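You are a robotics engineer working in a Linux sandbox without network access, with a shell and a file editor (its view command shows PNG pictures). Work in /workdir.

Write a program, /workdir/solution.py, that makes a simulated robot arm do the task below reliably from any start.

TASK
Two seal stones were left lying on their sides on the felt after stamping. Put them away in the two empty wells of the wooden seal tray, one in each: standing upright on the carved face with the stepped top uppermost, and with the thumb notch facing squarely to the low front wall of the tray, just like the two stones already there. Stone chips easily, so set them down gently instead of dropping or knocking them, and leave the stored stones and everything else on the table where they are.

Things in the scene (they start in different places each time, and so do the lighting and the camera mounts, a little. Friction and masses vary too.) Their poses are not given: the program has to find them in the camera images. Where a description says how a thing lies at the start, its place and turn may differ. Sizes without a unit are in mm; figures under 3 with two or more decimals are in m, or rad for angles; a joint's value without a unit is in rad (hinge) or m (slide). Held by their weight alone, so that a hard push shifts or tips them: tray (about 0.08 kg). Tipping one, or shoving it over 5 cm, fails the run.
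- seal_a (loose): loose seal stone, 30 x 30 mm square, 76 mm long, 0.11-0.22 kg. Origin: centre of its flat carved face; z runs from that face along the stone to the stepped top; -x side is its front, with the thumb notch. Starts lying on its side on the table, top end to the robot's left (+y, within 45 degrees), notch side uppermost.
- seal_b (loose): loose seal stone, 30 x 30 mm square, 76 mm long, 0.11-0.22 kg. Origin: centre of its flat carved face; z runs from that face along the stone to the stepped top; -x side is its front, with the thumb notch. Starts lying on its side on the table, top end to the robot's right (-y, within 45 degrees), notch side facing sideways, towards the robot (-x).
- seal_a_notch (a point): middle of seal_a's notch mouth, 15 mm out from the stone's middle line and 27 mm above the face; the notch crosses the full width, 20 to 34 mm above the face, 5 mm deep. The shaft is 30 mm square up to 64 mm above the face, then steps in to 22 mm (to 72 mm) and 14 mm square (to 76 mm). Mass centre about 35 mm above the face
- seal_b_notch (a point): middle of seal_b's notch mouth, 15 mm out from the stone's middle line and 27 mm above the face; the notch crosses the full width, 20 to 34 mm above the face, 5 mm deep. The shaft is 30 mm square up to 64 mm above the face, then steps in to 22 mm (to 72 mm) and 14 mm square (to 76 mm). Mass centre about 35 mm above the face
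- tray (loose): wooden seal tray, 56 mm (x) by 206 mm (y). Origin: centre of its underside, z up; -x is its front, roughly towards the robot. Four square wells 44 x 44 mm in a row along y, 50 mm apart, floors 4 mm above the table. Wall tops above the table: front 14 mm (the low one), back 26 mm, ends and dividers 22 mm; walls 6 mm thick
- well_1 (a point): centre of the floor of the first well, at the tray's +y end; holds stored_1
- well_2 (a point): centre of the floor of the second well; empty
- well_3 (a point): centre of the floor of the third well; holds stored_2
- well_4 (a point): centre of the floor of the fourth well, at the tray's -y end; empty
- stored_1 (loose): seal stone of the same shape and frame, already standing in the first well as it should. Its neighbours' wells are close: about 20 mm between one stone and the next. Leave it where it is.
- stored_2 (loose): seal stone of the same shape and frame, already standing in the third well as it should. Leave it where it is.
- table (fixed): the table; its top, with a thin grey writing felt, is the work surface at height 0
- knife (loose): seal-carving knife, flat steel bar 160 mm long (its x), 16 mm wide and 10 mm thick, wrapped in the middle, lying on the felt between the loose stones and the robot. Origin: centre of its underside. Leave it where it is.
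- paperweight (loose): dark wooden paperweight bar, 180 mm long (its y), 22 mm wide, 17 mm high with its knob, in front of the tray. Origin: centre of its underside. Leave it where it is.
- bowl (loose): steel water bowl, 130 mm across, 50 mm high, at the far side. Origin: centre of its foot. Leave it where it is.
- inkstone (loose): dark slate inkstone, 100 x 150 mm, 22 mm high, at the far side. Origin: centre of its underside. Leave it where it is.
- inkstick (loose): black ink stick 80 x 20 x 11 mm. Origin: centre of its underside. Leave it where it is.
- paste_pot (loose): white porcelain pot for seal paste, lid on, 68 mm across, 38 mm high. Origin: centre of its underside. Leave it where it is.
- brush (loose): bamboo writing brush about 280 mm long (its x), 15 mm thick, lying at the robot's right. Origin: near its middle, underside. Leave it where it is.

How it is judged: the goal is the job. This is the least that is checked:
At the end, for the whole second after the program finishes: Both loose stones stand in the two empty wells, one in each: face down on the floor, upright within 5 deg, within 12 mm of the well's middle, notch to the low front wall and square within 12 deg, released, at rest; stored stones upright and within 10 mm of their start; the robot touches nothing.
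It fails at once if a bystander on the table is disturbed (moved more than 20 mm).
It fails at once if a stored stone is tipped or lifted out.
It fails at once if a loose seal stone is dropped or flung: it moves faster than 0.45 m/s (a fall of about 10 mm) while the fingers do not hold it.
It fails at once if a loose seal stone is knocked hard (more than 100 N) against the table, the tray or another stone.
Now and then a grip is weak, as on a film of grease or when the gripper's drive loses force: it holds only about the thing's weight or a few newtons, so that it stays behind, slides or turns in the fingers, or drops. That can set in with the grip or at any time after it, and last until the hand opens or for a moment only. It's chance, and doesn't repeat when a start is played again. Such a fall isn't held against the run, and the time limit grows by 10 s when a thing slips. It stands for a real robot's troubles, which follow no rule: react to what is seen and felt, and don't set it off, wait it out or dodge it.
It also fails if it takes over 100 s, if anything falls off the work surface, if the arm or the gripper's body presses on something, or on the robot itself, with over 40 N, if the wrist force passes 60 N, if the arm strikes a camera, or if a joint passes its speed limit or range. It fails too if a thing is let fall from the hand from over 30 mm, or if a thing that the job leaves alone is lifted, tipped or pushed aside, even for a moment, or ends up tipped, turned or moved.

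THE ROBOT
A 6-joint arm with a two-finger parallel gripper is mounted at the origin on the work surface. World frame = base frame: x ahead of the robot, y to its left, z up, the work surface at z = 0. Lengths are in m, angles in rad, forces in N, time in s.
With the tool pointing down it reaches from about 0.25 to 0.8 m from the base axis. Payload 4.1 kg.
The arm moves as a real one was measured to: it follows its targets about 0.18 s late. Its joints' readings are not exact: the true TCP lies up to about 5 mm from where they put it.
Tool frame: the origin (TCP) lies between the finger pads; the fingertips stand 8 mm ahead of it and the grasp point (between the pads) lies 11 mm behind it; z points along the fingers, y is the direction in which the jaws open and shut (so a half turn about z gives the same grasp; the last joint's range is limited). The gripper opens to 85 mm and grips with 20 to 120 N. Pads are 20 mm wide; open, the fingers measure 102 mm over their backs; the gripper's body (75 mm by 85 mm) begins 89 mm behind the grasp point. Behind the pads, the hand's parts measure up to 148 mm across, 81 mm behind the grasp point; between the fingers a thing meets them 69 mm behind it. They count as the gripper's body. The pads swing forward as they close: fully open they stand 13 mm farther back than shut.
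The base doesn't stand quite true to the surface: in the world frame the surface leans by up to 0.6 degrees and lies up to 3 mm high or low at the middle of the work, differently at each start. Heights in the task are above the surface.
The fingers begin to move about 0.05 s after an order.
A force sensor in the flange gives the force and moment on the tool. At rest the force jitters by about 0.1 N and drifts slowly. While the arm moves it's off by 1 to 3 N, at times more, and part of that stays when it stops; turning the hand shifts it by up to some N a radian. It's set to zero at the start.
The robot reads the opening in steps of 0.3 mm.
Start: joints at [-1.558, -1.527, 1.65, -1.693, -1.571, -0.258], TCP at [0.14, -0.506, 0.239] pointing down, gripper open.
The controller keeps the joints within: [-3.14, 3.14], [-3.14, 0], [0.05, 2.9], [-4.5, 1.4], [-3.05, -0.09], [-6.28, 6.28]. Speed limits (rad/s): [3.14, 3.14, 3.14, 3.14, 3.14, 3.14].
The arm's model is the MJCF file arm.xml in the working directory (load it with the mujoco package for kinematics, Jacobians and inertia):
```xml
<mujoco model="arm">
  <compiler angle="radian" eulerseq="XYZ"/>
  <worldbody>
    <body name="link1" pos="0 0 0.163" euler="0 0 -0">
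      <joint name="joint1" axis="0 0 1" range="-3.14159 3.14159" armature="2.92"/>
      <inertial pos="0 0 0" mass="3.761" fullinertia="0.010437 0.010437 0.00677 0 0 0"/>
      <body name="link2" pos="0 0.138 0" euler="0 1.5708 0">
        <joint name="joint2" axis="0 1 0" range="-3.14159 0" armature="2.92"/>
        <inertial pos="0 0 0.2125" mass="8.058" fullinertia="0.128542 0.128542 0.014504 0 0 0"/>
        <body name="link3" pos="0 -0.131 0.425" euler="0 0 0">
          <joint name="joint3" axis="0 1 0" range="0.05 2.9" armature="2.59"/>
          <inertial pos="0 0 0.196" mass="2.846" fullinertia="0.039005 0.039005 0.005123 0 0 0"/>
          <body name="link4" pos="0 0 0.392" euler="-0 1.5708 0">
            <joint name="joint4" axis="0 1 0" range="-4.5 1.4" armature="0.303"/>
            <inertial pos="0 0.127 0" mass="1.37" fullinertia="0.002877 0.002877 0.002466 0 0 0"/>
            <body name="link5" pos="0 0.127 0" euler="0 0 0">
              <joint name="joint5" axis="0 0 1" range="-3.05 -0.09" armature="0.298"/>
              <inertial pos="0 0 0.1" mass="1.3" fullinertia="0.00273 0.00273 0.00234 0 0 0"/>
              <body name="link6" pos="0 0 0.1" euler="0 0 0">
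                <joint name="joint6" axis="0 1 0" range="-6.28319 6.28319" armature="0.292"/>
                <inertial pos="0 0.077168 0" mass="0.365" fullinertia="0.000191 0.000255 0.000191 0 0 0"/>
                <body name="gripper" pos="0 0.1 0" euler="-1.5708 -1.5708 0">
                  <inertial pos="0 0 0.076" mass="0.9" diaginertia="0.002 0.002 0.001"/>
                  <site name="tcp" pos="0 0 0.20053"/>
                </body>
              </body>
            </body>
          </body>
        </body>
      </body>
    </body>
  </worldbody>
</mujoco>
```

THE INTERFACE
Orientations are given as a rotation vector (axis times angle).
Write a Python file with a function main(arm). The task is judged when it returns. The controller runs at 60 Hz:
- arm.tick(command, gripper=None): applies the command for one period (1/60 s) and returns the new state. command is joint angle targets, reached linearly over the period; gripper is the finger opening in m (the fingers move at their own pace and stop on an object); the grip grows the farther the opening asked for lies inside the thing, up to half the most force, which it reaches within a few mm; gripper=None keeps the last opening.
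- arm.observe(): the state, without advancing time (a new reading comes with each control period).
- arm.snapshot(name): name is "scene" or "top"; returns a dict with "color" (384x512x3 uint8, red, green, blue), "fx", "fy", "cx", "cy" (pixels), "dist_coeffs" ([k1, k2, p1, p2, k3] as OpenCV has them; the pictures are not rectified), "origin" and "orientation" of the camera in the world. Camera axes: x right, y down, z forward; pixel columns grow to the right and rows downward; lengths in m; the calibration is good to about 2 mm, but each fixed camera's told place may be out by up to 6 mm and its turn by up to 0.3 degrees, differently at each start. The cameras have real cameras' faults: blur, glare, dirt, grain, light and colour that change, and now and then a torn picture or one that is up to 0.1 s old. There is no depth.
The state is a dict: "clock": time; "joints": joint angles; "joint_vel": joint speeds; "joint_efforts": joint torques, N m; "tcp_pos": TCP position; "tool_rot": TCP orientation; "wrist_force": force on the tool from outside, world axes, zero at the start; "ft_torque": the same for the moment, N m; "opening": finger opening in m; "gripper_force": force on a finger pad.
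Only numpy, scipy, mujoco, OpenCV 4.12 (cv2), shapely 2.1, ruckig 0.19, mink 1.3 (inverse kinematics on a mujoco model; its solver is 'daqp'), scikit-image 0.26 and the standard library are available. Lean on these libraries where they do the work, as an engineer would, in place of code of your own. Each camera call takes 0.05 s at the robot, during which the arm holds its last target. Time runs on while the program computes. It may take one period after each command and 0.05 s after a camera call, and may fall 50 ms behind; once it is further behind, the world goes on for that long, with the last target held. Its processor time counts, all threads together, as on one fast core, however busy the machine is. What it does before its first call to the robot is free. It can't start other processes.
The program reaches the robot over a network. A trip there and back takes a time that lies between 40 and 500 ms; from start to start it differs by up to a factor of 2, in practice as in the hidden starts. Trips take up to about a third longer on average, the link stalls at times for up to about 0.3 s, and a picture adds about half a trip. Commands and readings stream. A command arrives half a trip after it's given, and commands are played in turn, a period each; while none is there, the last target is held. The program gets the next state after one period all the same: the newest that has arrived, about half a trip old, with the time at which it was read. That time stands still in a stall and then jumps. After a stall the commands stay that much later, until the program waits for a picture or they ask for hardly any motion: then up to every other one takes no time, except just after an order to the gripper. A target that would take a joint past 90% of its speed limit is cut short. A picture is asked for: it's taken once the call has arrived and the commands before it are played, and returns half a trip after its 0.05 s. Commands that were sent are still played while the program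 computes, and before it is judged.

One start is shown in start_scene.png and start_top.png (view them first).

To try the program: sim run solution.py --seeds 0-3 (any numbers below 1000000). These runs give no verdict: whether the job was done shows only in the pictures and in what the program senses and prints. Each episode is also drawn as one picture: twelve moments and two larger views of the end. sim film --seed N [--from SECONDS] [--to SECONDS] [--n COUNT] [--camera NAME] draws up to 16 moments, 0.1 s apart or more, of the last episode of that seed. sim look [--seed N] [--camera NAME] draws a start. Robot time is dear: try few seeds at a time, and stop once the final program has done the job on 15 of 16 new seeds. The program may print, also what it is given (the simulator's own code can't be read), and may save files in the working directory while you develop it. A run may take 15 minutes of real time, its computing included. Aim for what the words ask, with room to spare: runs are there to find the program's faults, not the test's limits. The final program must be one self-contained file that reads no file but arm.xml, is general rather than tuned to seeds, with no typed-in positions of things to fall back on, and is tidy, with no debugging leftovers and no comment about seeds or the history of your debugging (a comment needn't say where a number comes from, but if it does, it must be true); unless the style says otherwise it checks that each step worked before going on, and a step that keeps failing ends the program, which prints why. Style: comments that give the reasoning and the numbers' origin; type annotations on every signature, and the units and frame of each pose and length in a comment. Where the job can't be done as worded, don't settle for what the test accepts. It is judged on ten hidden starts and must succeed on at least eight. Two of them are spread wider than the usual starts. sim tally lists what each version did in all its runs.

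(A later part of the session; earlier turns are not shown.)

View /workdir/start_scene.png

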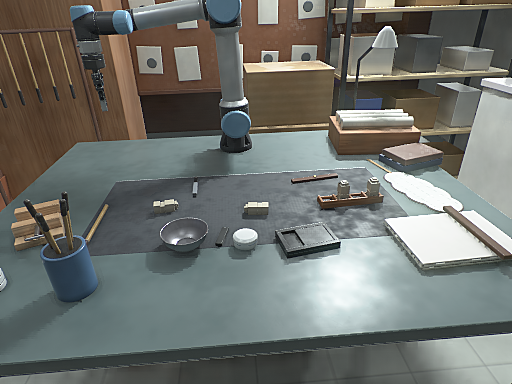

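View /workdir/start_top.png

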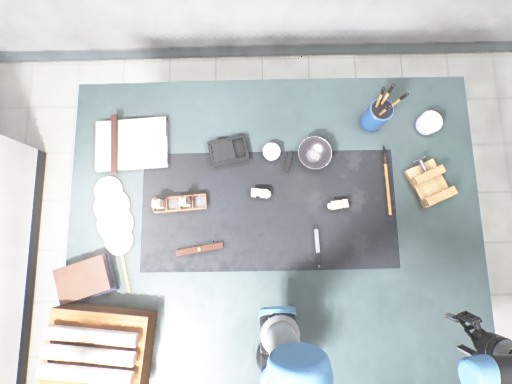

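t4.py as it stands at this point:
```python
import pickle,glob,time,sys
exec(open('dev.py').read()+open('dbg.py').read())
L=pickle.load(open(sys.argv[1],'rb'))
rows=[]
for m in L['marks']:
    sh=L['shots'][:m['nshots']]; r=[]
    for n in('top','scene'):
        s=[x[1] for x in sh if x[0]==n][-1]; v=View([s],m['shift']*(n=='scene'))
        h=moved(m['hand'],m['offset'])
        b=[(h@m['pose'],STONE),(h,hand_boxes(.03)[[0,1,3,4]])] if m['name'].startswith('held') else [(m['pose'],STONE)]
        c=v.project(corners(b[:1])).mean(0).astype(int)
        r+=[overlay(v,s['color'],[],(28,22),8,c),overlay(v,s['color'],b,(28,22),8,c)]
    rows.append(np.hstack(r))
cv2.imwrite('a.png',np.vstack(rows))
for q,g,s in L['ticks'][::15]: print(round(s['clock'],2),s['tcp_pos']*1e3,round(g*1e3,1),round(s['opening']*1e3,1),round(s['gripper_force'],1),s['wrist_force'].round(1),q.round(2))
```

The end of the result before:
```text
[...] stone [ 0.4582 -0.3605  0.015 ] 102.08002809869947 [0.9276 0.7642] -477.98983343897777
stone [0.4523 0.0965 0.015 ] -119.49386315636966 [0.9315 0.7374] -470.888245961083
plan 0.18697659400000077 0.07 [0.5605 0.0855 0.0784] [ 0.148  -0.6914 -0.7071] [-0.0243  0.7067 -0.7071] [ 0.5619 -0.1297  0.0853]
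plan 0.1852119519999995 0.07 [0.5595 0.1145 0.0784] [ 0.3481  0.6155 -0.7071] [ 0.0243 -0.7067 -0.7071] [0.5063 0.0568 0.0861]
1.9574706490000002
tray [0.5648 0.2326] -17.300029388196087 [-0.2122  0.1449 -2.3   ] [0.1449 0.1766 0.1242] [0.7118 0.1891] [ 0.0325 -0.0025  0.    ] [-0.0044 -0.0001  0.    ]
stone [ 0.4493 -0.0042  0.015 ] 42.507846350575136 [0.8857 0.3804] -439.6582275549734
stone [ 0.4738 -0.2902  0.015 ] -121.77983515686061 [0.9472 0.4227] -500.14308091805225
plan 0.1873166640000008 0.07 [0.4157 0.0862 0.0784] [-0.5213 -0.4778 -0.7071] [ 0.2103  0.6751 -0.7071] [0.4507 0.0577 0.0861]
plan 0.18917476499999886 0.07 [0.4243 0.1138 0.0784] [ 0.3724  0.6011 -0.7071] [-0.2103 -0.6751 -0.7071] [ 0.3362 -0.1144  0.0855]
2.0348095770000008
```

```bash
cd /workdir; time sim run dev.py --seeds 0-2
```

```text
seed 0: ran (68.5 s, 5.46 s of it while the program computed)
  peaks (forces smoothed over 0.04 s; joint_speed as a share of its limit): {'wrist_N': 20.29, 'joint_speed': 0.76}
  printed:
    tray [0.5648 0.2327] -17.25939282036609 [-0.202   0.1519 -2.2594] [0.1449 0.177  0.1196] [0.7103 0.2763] [ 0.0325 -0.0025  0.    ] [-0.0045 -0.0002  0.    ]
    stone [ 0.4493 -0.0042  0.015 ] 42.568104578568715 [0.886  0.4773] -438.037322900891
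    stone [ 0.4738 -0.2902  0.015 ] -121.81641691810418 [0.9479 0.5423] -503.59677057372005
    plan 0.0 0.07 [0.4157 0.0861 0.0784] [-0.5208 -0.4783 -0.7071] [ 0.2098  0.6753 -0.7071]
    grip 5.9833 0.026628 59.196361815556884
    setback at 7 s: the stone slipped out of the fingers
    tray [0.5648 0.2326] -17.35601958912991 [-0.0108 -0.0247 -0.0966] [0.1473 0.1755 0.1253] [0.708  0.1976] [ 0.028  -0.0027  0.    ] [-0.0001  0.      0.    ]
    find [(False, -393, array([0.88, 0.33])), (False, -358, array([0.82, 0.28])), (True, -113, array([0.37, 0.02])), (False, -39, array([0.49, 0.04])), (False, -39, array([0.5 , 0.03])), (True, -17, array([0.3 , 0.02]))]
    plan 8.825 0.07 [0.4157 0.0862 0.0784] [-0.4803 -0.519  -0.7071] [ 0.2109  0.6749 -0.7071]
    grip 13.5333 0.026628 59.135118599879206
    inhand [(0, -211), (27, -127), (-28, -135)] [1.0945 5.1165 9.833  0.8227 0.0693 2.6845] 0.7024867483263899 [0.6262 0.1699] 2
    sunk 19.4583 0.013962122551229764
    tray [0.5648 0.2326] -17.314832175490697 [ 0.0228 -0.0199  0.0412] [0.1455 0.1753 0.1249] [0.7126 0.1793] [ 0.0279 -0.0027  0.    ] [ 0.0001 -0.0001  0.    ]
    find [(True, -184, array([0.85, 0.26])), (False, -25, array([0.15, 0.03])), (False, -24, array([0.15, 0.03])), (True, -183, array([0.86, 0.27]))]
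    staged 26.075 [0.003  0.0046 0.    ] 2.5342129970698615 [array([-0.9545,  0.2983, -0.    ]), array([-0.2983, -0.9545,  0.    ])]
    grip 31.6917 0.027579 58.83445858955383
    sunk 37.875 0.023710230304590837 False
    tray [0.5636 0.2336] -17.731816621732026 [-1.1942  0.9743 -0.417 ] [0.2038 0.2453 0.1732] [0.5558 0.1467] [ 0.0281 -0.0028  0.    ] [-0.0008  0.0007  0.    ]
    well [-1.1942 -0.0514  0.674 ] -89.44685285504785 -106.39027346656367 [-0.901  -0.0287 -1.5595]
    plan 39.6833 0.07 [0.4444 0.1338 0.0784] [ 0.3728  0.6009 -0.7071] [-0.2154 -0.6735 -0.7071]
    grip 44.375 0.026628 59.149660086416134
    inhand [(0, -105), (33, -57), (-6, -92)] [-0.2292 -0.231   9.9313  0.352   5.3995  4.5398] 1.137160825703907 [0.1984 0.1155] 2
    sunk 52.6333 0.020242000016182683
    tray [0.564  0.2328] -17.31170399289193 [ 0.3962 -0.8042  0.4201] [0.1456 0.1751 0.1305] [0.7191 0.1816] [ 0.0273 -0.0021  0.    ] [-0.0001 -0.0007  0.    ]
    find [(True, -188, array([0.83, 0.29])), (False, -35, array([0.2 , 0.05])), (False, -34, array([0.19, 0.05])), (True, -188, array([0.83, 0.3 ]))]
    staged 54.5667 [0.0001 0.0012 0.    ] 0.41367757096101404 [array([-0.9525,  0.3046, -0.    ])]
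    grip 58.4583 0.027579 58.65679085254669
    sunk 64.0583 0.024513290493455034 False
    tray [0.5621 0.2338] -17.87808464285068 [-1.9522  1.0726 -0.5664] [0.1784 0.2189 0.1662] [0.6646 0.1479] [ 0.0272 -0.0028  0.    ] [-0.0009  0.0004  0.    ]
    well [-0.6312 -1.0378  1.2393] -79.3521642507125 -85.88827982852517 [-0.6314 -0.7297 -1.1399]
    both stones stand in their wells
    log 3974622
seed 1: ran (62.83 s, 4.32 s of it while the program computed)
  peaks (forces smoothed over 0.04 s; joint_speed as a share of its limit): {'wrist_N': 21.82, 'joint_speed': 0.76}
  printed:
    tray [0.4531 0.2183] 12.784965383041305 [ 0.6418 -1.7498 -2.215 ] [0.1173 0.1446 0.1013] [0.7282 0.6655] [-0.0125  0.01    0.    ] [0.0015 0.0017 0.    ]
    stone [0.5597 0.0959 0.015 ] -118.30815972706112 [0.8972 0.8353] -684.7899558499582
    stone [ 0.6113 -0.171   0.015 ] 83.13893032873693 [0.9124 0.7796] -833.7630058829325
    plan 0.0 0.07 [0.3968 0.0541 0.0784] [ 0.3353  0.6225 -0.7071] [ 0.1565 -0.6896 -0.7071]
    grip 6.2 0.026628 59.17052828846924
    inhand [(-1, -396), (28, -247), (-26, -292)] [ 0.8656  4.1787 -6.2425 -2.8376  9.7138 -5.051 ] 0.673657715118733 [0.6555 0.5651] 2
    sunk 14.4 0.027939995756706346
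    tray [0.4533 0.2183] 12.909957271693765 [0.1255 0.0913 0.125 ] [0.1185 0.1458 0.0998] [0.728  0.7104] [-0.011   0.0117  0.    ] [0.0003 0.     0.    ]
    find [(True, -371, array([0.85, 0.79])), (False, -221, array([0.07, 0.72])), (False, -219, array([0.06, 0.76])), (True, -372, array([0.84, 0.8 ]))]
    staged 21.125 [-0.0033  0.0122  0.    ] 1.0781156618312124 [array([-0.9752, -0.2213, -0.    ]), array([ 0.2213, -0.9752,  0.    ])]
    grip 25.2917 0.027262 58.69910688372329
    sunk 31.75 0.025226439673806694 False
    tray [0.4534 0.2179] 12.797071793642425 [ 0.1025 -0.3951 -0.1129] [0.1507 0.1894 0.1291] [0.6408 0.6019] [-0.0107  0.0117  0.    ] [ 0.0005 -0.0004  0.    ]
    well [-2.6297 -2.1157  1.8484] -257.062027617294 -288.2020782306666 [ 1.0085 -1.3925 -0.0028]
    plan 33.6667 0.07 [0.4032 0.0259 0.0784] [-0.0845 -0.702  -0.7071] [-0.1566  0.6895 -0.7071]
    grip 38.2 0.026628 59.299445278950955
    inhand [(0, -419), (31, -260), (-5, -386)] [ 0.5003 -2.7415  8.5024  0.2897 -3.4123  3.5029] 0.6694252293754723 [0.6612 0.586 ] 2
    sunk 45.2333 0.018831810273201216
    tray [0.4533 0.2178] 12.848762061063535 [-0.1139 -0.116   0.0517] [0.1252 0.1455 0.111 ] [0.7415 0.7195] [-0.0102  0.0113  0.    ] [-0.0005  0.0003  0.    ]
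    find [(True, -386, array([0.85, 0.76])), (False, -212, array([0.07, 0.63])), (False, -211, array([0.06, 0.66])), (True, -386, array([0.85, 0.76]))]
    staged 47.6333 [-0.0001 -0.0002  0.    ] 1.6876088288730673 [array([0.9752, 0.2215, 0.    ])]
    grip 51.8667 0.027579 58.13308194279671
    sunk 58.25 0.02536097370245214 False
    tray [0.4543 0.2175] 12.936976001150574 [ 1.0684 -0.37    0.0882] [0.1693 0.1853 0.141 ] [0.6283 0.6537] [-0.0107  0.0116  0.    ] [ 0.0016 -0.0004  0.    ]
    well [-2.6347 -2.5167 -0.1503] -286.7304174190057 -262.65207694833873 [-0.6974 -1.1923  0.7184]
    both stones stand in their wells
    log 3898525
seed 2: ran (61.75 s, 5.25 s of it while the program computed)
  peaks (forces smoothed over 0.04 s; joint_speed as a share of its limit): {'wrist_N': 23.95, 'joint_speed': 0.74}
  printed:
    tray [0.4057 0.2931] -14.304977390527755 [-1.7813 -1.8809  0.695 ] [0.1278 0.1738 0.1133] [0.6602 0.3791] [0.0075 0.0025 0.    ] [-0.003  -0.0029  0.    ]
    stone [ 0.6279 -0.0019  0.015 ] 67.11111720658879 [0.8941 0.7568] -551.0457822472297
    stone [ 0.4619 -0.3519  0.015 ] -126.91826542223433 [0.9089 0.7165] -456.60328360701266
    plan 0.0 0.07 [0.5364 0.3259 0.0784] [-0.275  -0.6514 -0.7071] [ 0.1747  0.6852 -0.7071]
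    grip 5.8917 0.026628 59.14271970279515
    inhand [(0, -166), (34, -127), (-35, -163)] [-0.2894 -3.8845  8.0244  1.1887 -4.8521  4.5716] 0.8072556682890226 [0.5013 0.0883] 2
    sunk 11.8333 0.01333280192788245
    tray [0.406 0.293] -14.297882135417241 [ 0.2611 -0.1004  0.0071] [0.2017 0.2604 0.1736] [0.3841 0.321 ] [ 0.0045 -0.0004  0.    ] [-0.0002 -0.0001  0.    ]
    find [(True, -138, array([0.69, 0.24])), (False, -39, array([0.13, 0.19])), (False, -38, array([0.14, 0.22])), (True, -138, array([0.7 , 0.26]))]
    staged 17.925 [0.0038 0.005  0.    ] 1.665238601329736 [array([-0.969 ,  0.2471, -0.    ]), array([-0.2471, -0.969 ,  0.    ])]
    grip 21.775 0.027262 59.58332070099942
    sunk 29.1083 0.025382086359209154 False
    tray [0.4056 0.2932] -14.389036983155039 [-0.3707  0.1581 -0.0912] [0.1769 0.241  0.1573] [0.5384 0.3191] [ 0.0043 -0.0005  0.    ] [0.0005 0.     0.    ]
    well [ 0.7018 -1.6713  0.7553] -99.95710877643464 -125.38892790344289 [-0.5022  0.0915 -2.2533]
    plan 30.975 0.07 [0.5036 0.0741 0.0784] [ 0.4247  0.5653 -0.7071] [-0.1757 -0.6849 -0.7071]
    grip 36.5833 0.026311 58.348043595224226
    inhand [(-3, -46), (27, -43), (-28, -32)] [ 0.0673 -0.5276  4.9345 -5.424   0.0884  2.5749] 1.3942509472733067 [0.152] 1
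    sunk 45.125 0.025463525856578517
    tray [0.4059 0.2923] -14.453255102478531 [ 0.3186 -0.8569 -0.0642] [0.1292 0.1739 0.1225] [0.6814 0.3664] [ 0.0048 -0.0004  0.    ] [ 0.0003 -0.0005  0.    ]
    find [(True, -223, array([0.85, 0.61])), (False, -42, array([0.2 , 0.12])), (False, -46, array([0.22, 0.13])), (True, -222, array([0.84, 0.62]))]
    staged 47.1667 [ 0.0004 -0.005   0.    ] 0.11363129042559013 [array([-0.9686,  0.2485, -0.    ])]
    grip 51.05 0.027262 59.194368312601
    sunk 57.5833 0.023957321048751874 False
    tray [0.4065 0.2928] -14.304997650086657 [0.5824 0.4952 0.1483] [0.2279 0.2834 0.1987] [0.4439 0.3349] [ 0.005 -0.001  0.   ] [0.0009 0.0003 0.    ]
    well [-1.1182 -1.1154 -0.0119] -116.4802159680081 -112.05049851780078 [-0.5727 -0.761  -3.2932]
    both stones stand in their wells
    log 3890253
seed 0 drawn, picture: /workdir/pics/film_9_0.png
seed 1 drawn, picture: /workdir/pics/film_9_1.png
seed 2 drawn, picture: /workdir/pics/film_9_2.png
3 run

real	1m35.601s
user	0m0.017s
sys	0m0.017s
```

View /workdir/pics/film_9_1.png

```bash
cd /workdir; cat > t4.py <<'E'
import pickle,glob,time,sys
exec(open('dev.py').read()+open('dbg.py').read())
rows=[]
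for f in sys.argv[2:]:
  L=pickle.load(open(f'data/r{f}.pkl','rb'))
  for m in L['marks']:
    if m['name'] not in sys.argv[1]: continue
    sh=L['shots'][:m['nshots']]; r=[]
    for n in('top','scene'):
        s=[x[1] for x in sh if x[0]==n][-1]; v=View([s],m['shift']*(n=='scene'))
        h=moved(m['hand'],m['offset'])
        b=[(h@m['pose'],STONE),(h,hand_boxes(.03)[[0,1,3,4]])] if m['name'].startswith('held') else [(m['pose'],STONE)]
        c=v.project(corners(b[:1])).mean(0).astype(int)
        r+=[overlay(v,s['color'],[],(36,22),6,c),overlay(v,s['color'],b,(36,22),6,c)]
    rows.append(np.hstack(r))
cv2.imwrite('a.png',np.vstack(rows))
E
python t4.py held1 3974622 3898525 3890253; cp a.png b.png; python t4.py placed 3974622 3898525 3890253
cat > t5.py <<'E'
import pickle,sys,numpy as np
np.set_printoptions(precision=1,suppress=True,linewidth=200)
L=pickle.load(open(f'data/r{sys.argv[1]}.pkl','rb')); a,b,k=float(sys.argv[2]),float(sys.argv[3]),int(sys.argv[4])
for q,g,s in L['ticks'][::k]:
    if a<=s['clock']<=b: print(round(s['clock'],2),s['tcp_pos']*1e3,round(g*1e3,1),round(s['opening']*1e3,1),round(s['gripper_force'],1),s['wrist_force'])
E
python t5.py 3974622 5.5 7.5 4;  python t5.py 3974622 19 40 20
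```

View /workdir/b.png

View /workdir/a.png

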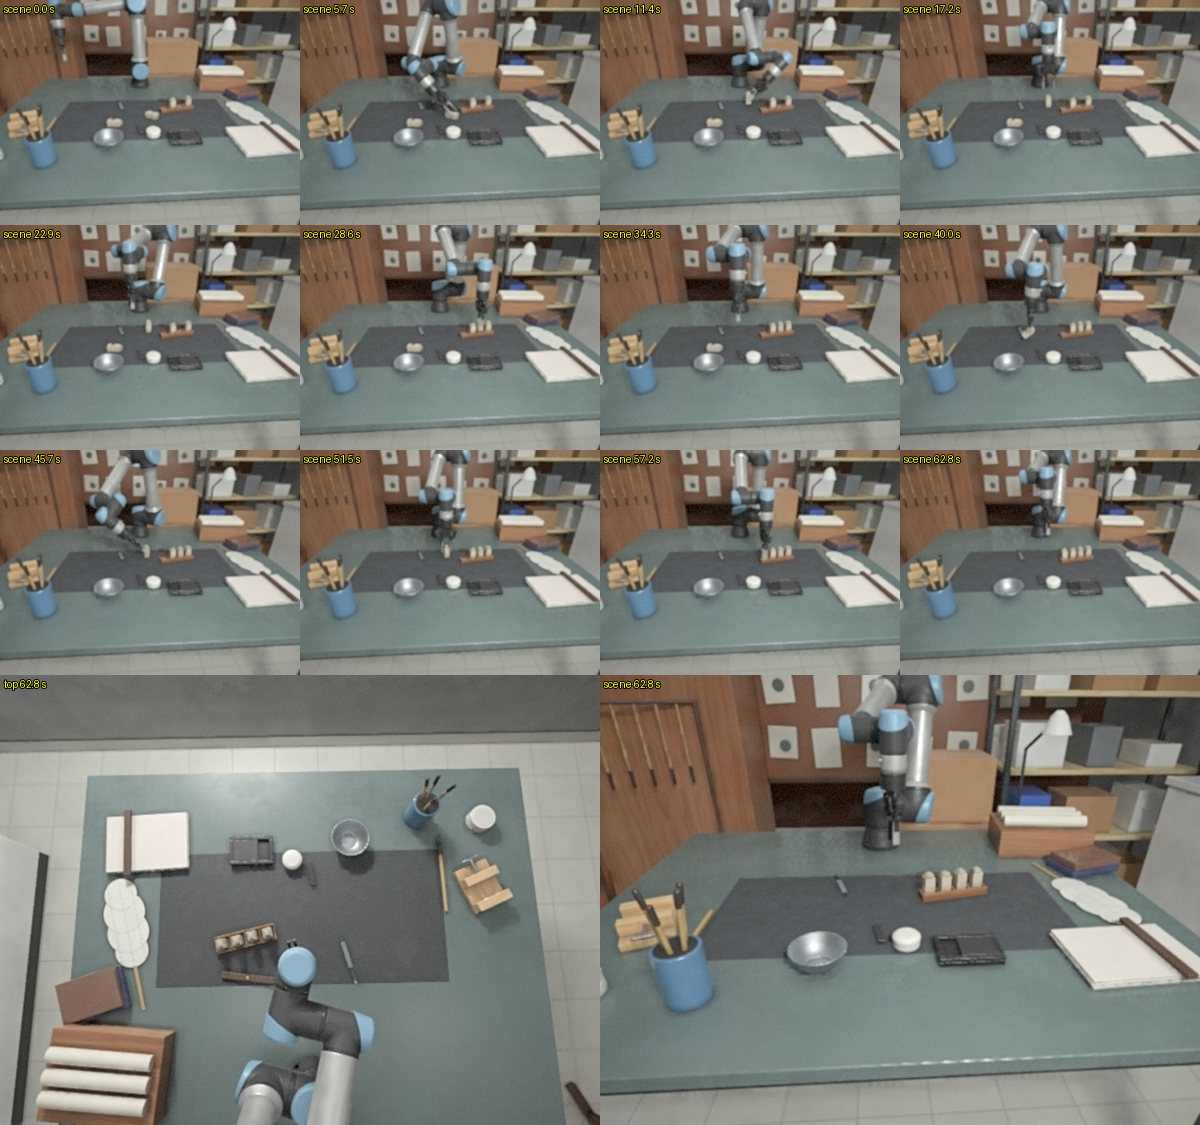

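```text
5.54 [480.   23.9  21.7] 37.7 48.5 0.0 [ 2.7 -5.7 -3.5]
5.6 [480.   23.9  21.7] 33.1 45.0 0.0 [ 2.4 -5.8 -3.5]
5.67 [480.   23.9  21.7] 28.5 40.6 0.0 [ 2.6 -5.5 -3.1]
5.73 [480.   23.9  21.7] 25.0 35.8 0.0 [ 2.7 -5.6 -3. ]
5.81 [480.   23.9  21.7] 25.0 30.4 0.0 [ 2.5 -5.2 -3.5]
5.88 [480.1  23.8  22. ] 25.0 26.9 55.3 [ 3.5 -4.6  6.1]
5.94 [480.1  23.8  22.1] 25.0 26.6 59.2 [ 3.1 -4.8  2.3]
6.01 [480.1  23.8  22.1] 25.0 26.6 59.2 [ 3.2 -5.9  0.7]
6.06 [480.1  23.8  22.1] 25.0 26.6 59.4 [ 3.4 -5.   1.9]
6.13 [480.1  23.9  21.9] 25.0 29.5 12.2 [ 3.3 -5.4 -2.6]
6.21 [480.   23.9  21.8] 25.0 29.5 9.3 [ 3.3 -5.6 -3.1]
6.27 [480.   23.9  22. ] 25.0 29.5 9.2 [ 2.9 -5.8 -4.8]
6.33 [479.9  23.9  22.8] 25.0 29.5 9.0 [ 2.7 -5.6 -4.6]
6.41 [479.8  23.9  25.4] 25.0 29.5 8.5 [ 2.8 -5.6 -5.2]
6.47 [479.9  23.9  29.3] 25.0 29.5 7.7 [ 2.2 -5.2 -4.6]
6.53 [479.9  23.9  33.1] 25.0 29.5 6.8 [ 2.  -6.4 -5. ]
6.61 [480.   23.9  39.6] 25.0 29.2 7.2 [ 2.4 -5.6 -4.5]
6.67 [480.1  23.9  44.1] 25.0 27.3 8.6 [ 3.1 -5.4 -3.9]
6.74 [480.1  23.9  47.2] 25.0 25.0 0.0 [ 2.7 -5.2 -3.5]
6.8 [480.1  23.9  48.8] 30.4 25.0 0.0 [ 2.3 -5.2 -3.9]
6.88 [480.   23.9  49.9] 35.8 25.0 0.0 [ 2.6 -5.1 -3.9]
6.94 [480.   23.9  50.3] 41.2 29.2 0.0 [ 2.6 -4.9 -3.9]
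7.01 [480.   23.9  50.5] 46.6 34.6 0.0 [ 2.5 -5.2 -3.9]
7.08 [480.   23.9  50.6] 52.0 39.9 0.0 [ 2.6 -5.  -4. ]
7.14 [480.   23.9  50.7] 56.0 45.3 0.0 [ 2.6 -4.9 -3.8]
7.21 [480.   23.9  50.7] 56.0 50.7 0.0 [ 2.4 -4.9 -4. ]
7.27 [480.   23.9  50.7] 56.0 55.5 0.0 [ 2.3 -4.9 -4.2]
7.34 [480.   23.9  50.7] 56.0 56.1 0.0 [ 2.6 -5.1 -4.2]
7.41 [479.9  23.9  50.8] 56.0 56.1 0.0 [ 2.4 -4.9 -4.2]
7.47 [479.9  23.9  51.7] 56.0 56.1 0.0 [ 2.9 -4.9 -4.9]
19.04 [417.9  93.6  51.5] 29.4 29.5 12.4 [ 2.5 -2.9  1.8]
19.39 [418.3  93.6  49.4] 29.4 29.5 14.0 [-0.2 -3.3 16.3]
19.73 [418.   93.6  49.2] 50.7 38.0 0.0 [ 2.4 -2.1  4.2]
20.06 [418.   93.6  49.3] 56.0 56.1 0.0 [ 2.7 -2.3  4.2]
20.39 [418.2  93.4  75. ] 56.0 56.1 0.0 [ 2.8 -1.5  3.3]
20.73 [418.4  93.3 127.7] 56.0 56.1 0.0 [ 2.1 -2.2  3.1]
21.04 [418.6  94.  131.2] 56.0 56.1 0.0 [ 2.  -3.8  2.8]
21.39 [419.3  96.3 128.8] 56.0 56.1 0.0 [ 3.5 -4.4  1.3]
21.72 [419.6  98.  128.2] 56.0 56.1 0.0 [ 3.7 -7.8  0.8]
22.06 [420.1 100.  128.8] 56.0 56.1 0.0 [ 3.1 -9.5  0.3]
22.38 [419.9 100.  111.9] 56.0 56.1 0.0 [ 3.  -8.7 -0.7]
22.72 [420.6 100.   76.7] 56.0 56.1 0.0 [ 3.  -9.8  0.4]
23.04 [419.9 100.   30.3] 56.0 56.1 0.0 [  2.4 -10.2  -0.3]
23.38 [420.  100.   25.1] 43.6 52.6 0.0 [ 2.7 -9.1 -0.2]
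23.73 [420. 100.  25.] 28.8 35.2 0.0 [ 2.7 -9.4 -0. ]
24.05 [420.1 100.   25.1] 45.1 29.8 13.2 [ 3.2 -9.3 -1.6]
24.38 [420. 100.  25.] 56.0 42.5 0.0 [ 2.8 -9.7 -0.4]
24.72 [420. 100.  25.] 56.0 56.1 0.0 [ 2.8 -9.6 -0.4]
25.05 [419.8 100.   27.7] 56.0 56.1 0.0 [ 3.1 -9.7 -1.7]
25.38 [421.   99.9  90.1] 56.0 56.1 0.0 [ 1.4 -9.3 -0.2]
25.72 [418.5 103.4 128. ] 56.0 56.1 0.0 [  2.4 -10.7  -0.1]
26.06 [380.5 181.3 145.2] 56.0 56.1 0.0 [ 1.1 -9.1  0.8]
27.93 [370.2 199.6 148.9] 56.0 56.1 0.0 [  2.1 -10.4  -0.5]
28.27 [376.7 186.7 146.3] 56.0 56.1 0.0 [ 2.2 -7.2 -0.8]
28.42 [381.1 178.  144.6] 56.0 56.1 0.0 [ 2.2 -6.2  1.3]
28.94 [391.  158.1 140.6] 56.0 56.1 0.0 [ 4. -1.  1.]
29.27 [401.  138.2 136.6] 56.0 56.1 0.0 [0.1 0.  0.3]
29.61 [411.6 117.  132.4] 56.0 56.1 0.0 [-4.   2.8 -2. ]
29.94 [419.2 101.6 129.3] 56.0 56.1 0.0 [-4.9 -0.6 -0.7]
30.15 [420.  100.2 128.6] 56.0 56.1 0.0 [-5.8 -1.5  0.7]
30.61 [420.5 100.   80.9] 56.0 56.1 0.0 [-5.5 -2.2 -0.2]
30.94 [420.  100.   44.6] 56.0 56.1 0.0 [-6.  -2.2  0.8]
31.27 [420.  100.   42.1] 35.3 47.2 0.0 [-5.2 -1.7 -0.2]
31.61 [420.4 100.   42.4] 25.0 27.6 58.8 [-6.2 -1.7  7. ]
31.82 [420.4 100.   42.4] 25.0 27.6 58.8 [-6.1 -1.9  7. ]
32.27 [419.7 100.   46.5] 25.0 27.6 59.3 [-5.6 -1.8 -3.4]
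32.61 [420.1 100.   68. ] 25.0 27.6 59.3 [-5.7 -2.4 -1.5]
32.93 [420.9 102.   70.8] 25.0 27.6 59.3 [-6.1 -3.2 -2.4]
33.27 [443.5 145.2  71.1] 25.0 27.6 59.3 [-0.1  0.8 -0.8]
33.61 [476.5 209.7  71.2] 25.0 27.6 59.3 [ 1.7  1.  -1.5]
33.93 [502.9 262.5  70.9] 25.0 27.6 59.3 [ 3.6 -1.1 -1.8]
34.27 [514.3 268.8  70.8] 25.0 27.6 59.3 [ 1.9 -1.2 -2.1]
34.61 [553.8 256.8  70.9] 25.0 27.6 59.3 [ 2.1 -2.2 -2.2]
34.94 [568.6 252.   70.8] 25.0 27.6 59.3 [ 2.8 -1.4 -2.6]
35.27 [569.1 251.9  70.8] 29.4 29.2 16.5 [ 2.5 -1.2 -2.6]
35.61 [569.1 251.9  70.6] 29.4 29.5 13.9 [ 2.5 -1.4 -2.4]
35.93 [569.1 251.9  67.2] 29.4 29.5 13.9 [ 2.  -1.4 -1.6]
36.26 [569.1 251.9  63. ] 29.4 29.5 13.9 [ 2.5 -1.2 -2.3]
36.61 [569.1 251.9  58.4] 29.4 29.5 13.9 [ 2.6 -1.  -2.1]
36.93 [569.1 251.9  54.2] 29.4 29.5 13.9 [ 3.1 -0.4 -2.1]
37.27 [569.1 251.9  50.5] 29.4 29.5 13.9 [ 3.1 -1.9 -1.4]
37.61 [569.1 251.9  48.1] 29.4 29.5 13.9 [ 2.9 -1.9 -2.1]
37.94 [569.6 252.   47.2] 34.7 29.5 14.7 [ 2.  -1.9  6.8]
38.27 [569.3 251.9  47. ] 44.0 44.1 0.0 [ 2.7 -1.8 -0.2]
38.61 [569.1 251.9  66.3] 44.0 44.1 0.0 [ 1.5 -0.7 -2.1]
38.93 [569.7 252.  122.5] 44.0 44.1 0.0 [ 3.2 -0.7  0.2]
39.27 [559.6 199.2 133.2] 44.0 44.1 0.0 [ 3.3  1.5 -1.9]
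39.61 [528.7  38.5 146.4] 44.0 44.1 0.0 [ 4.1 -2.7  0.4]
```

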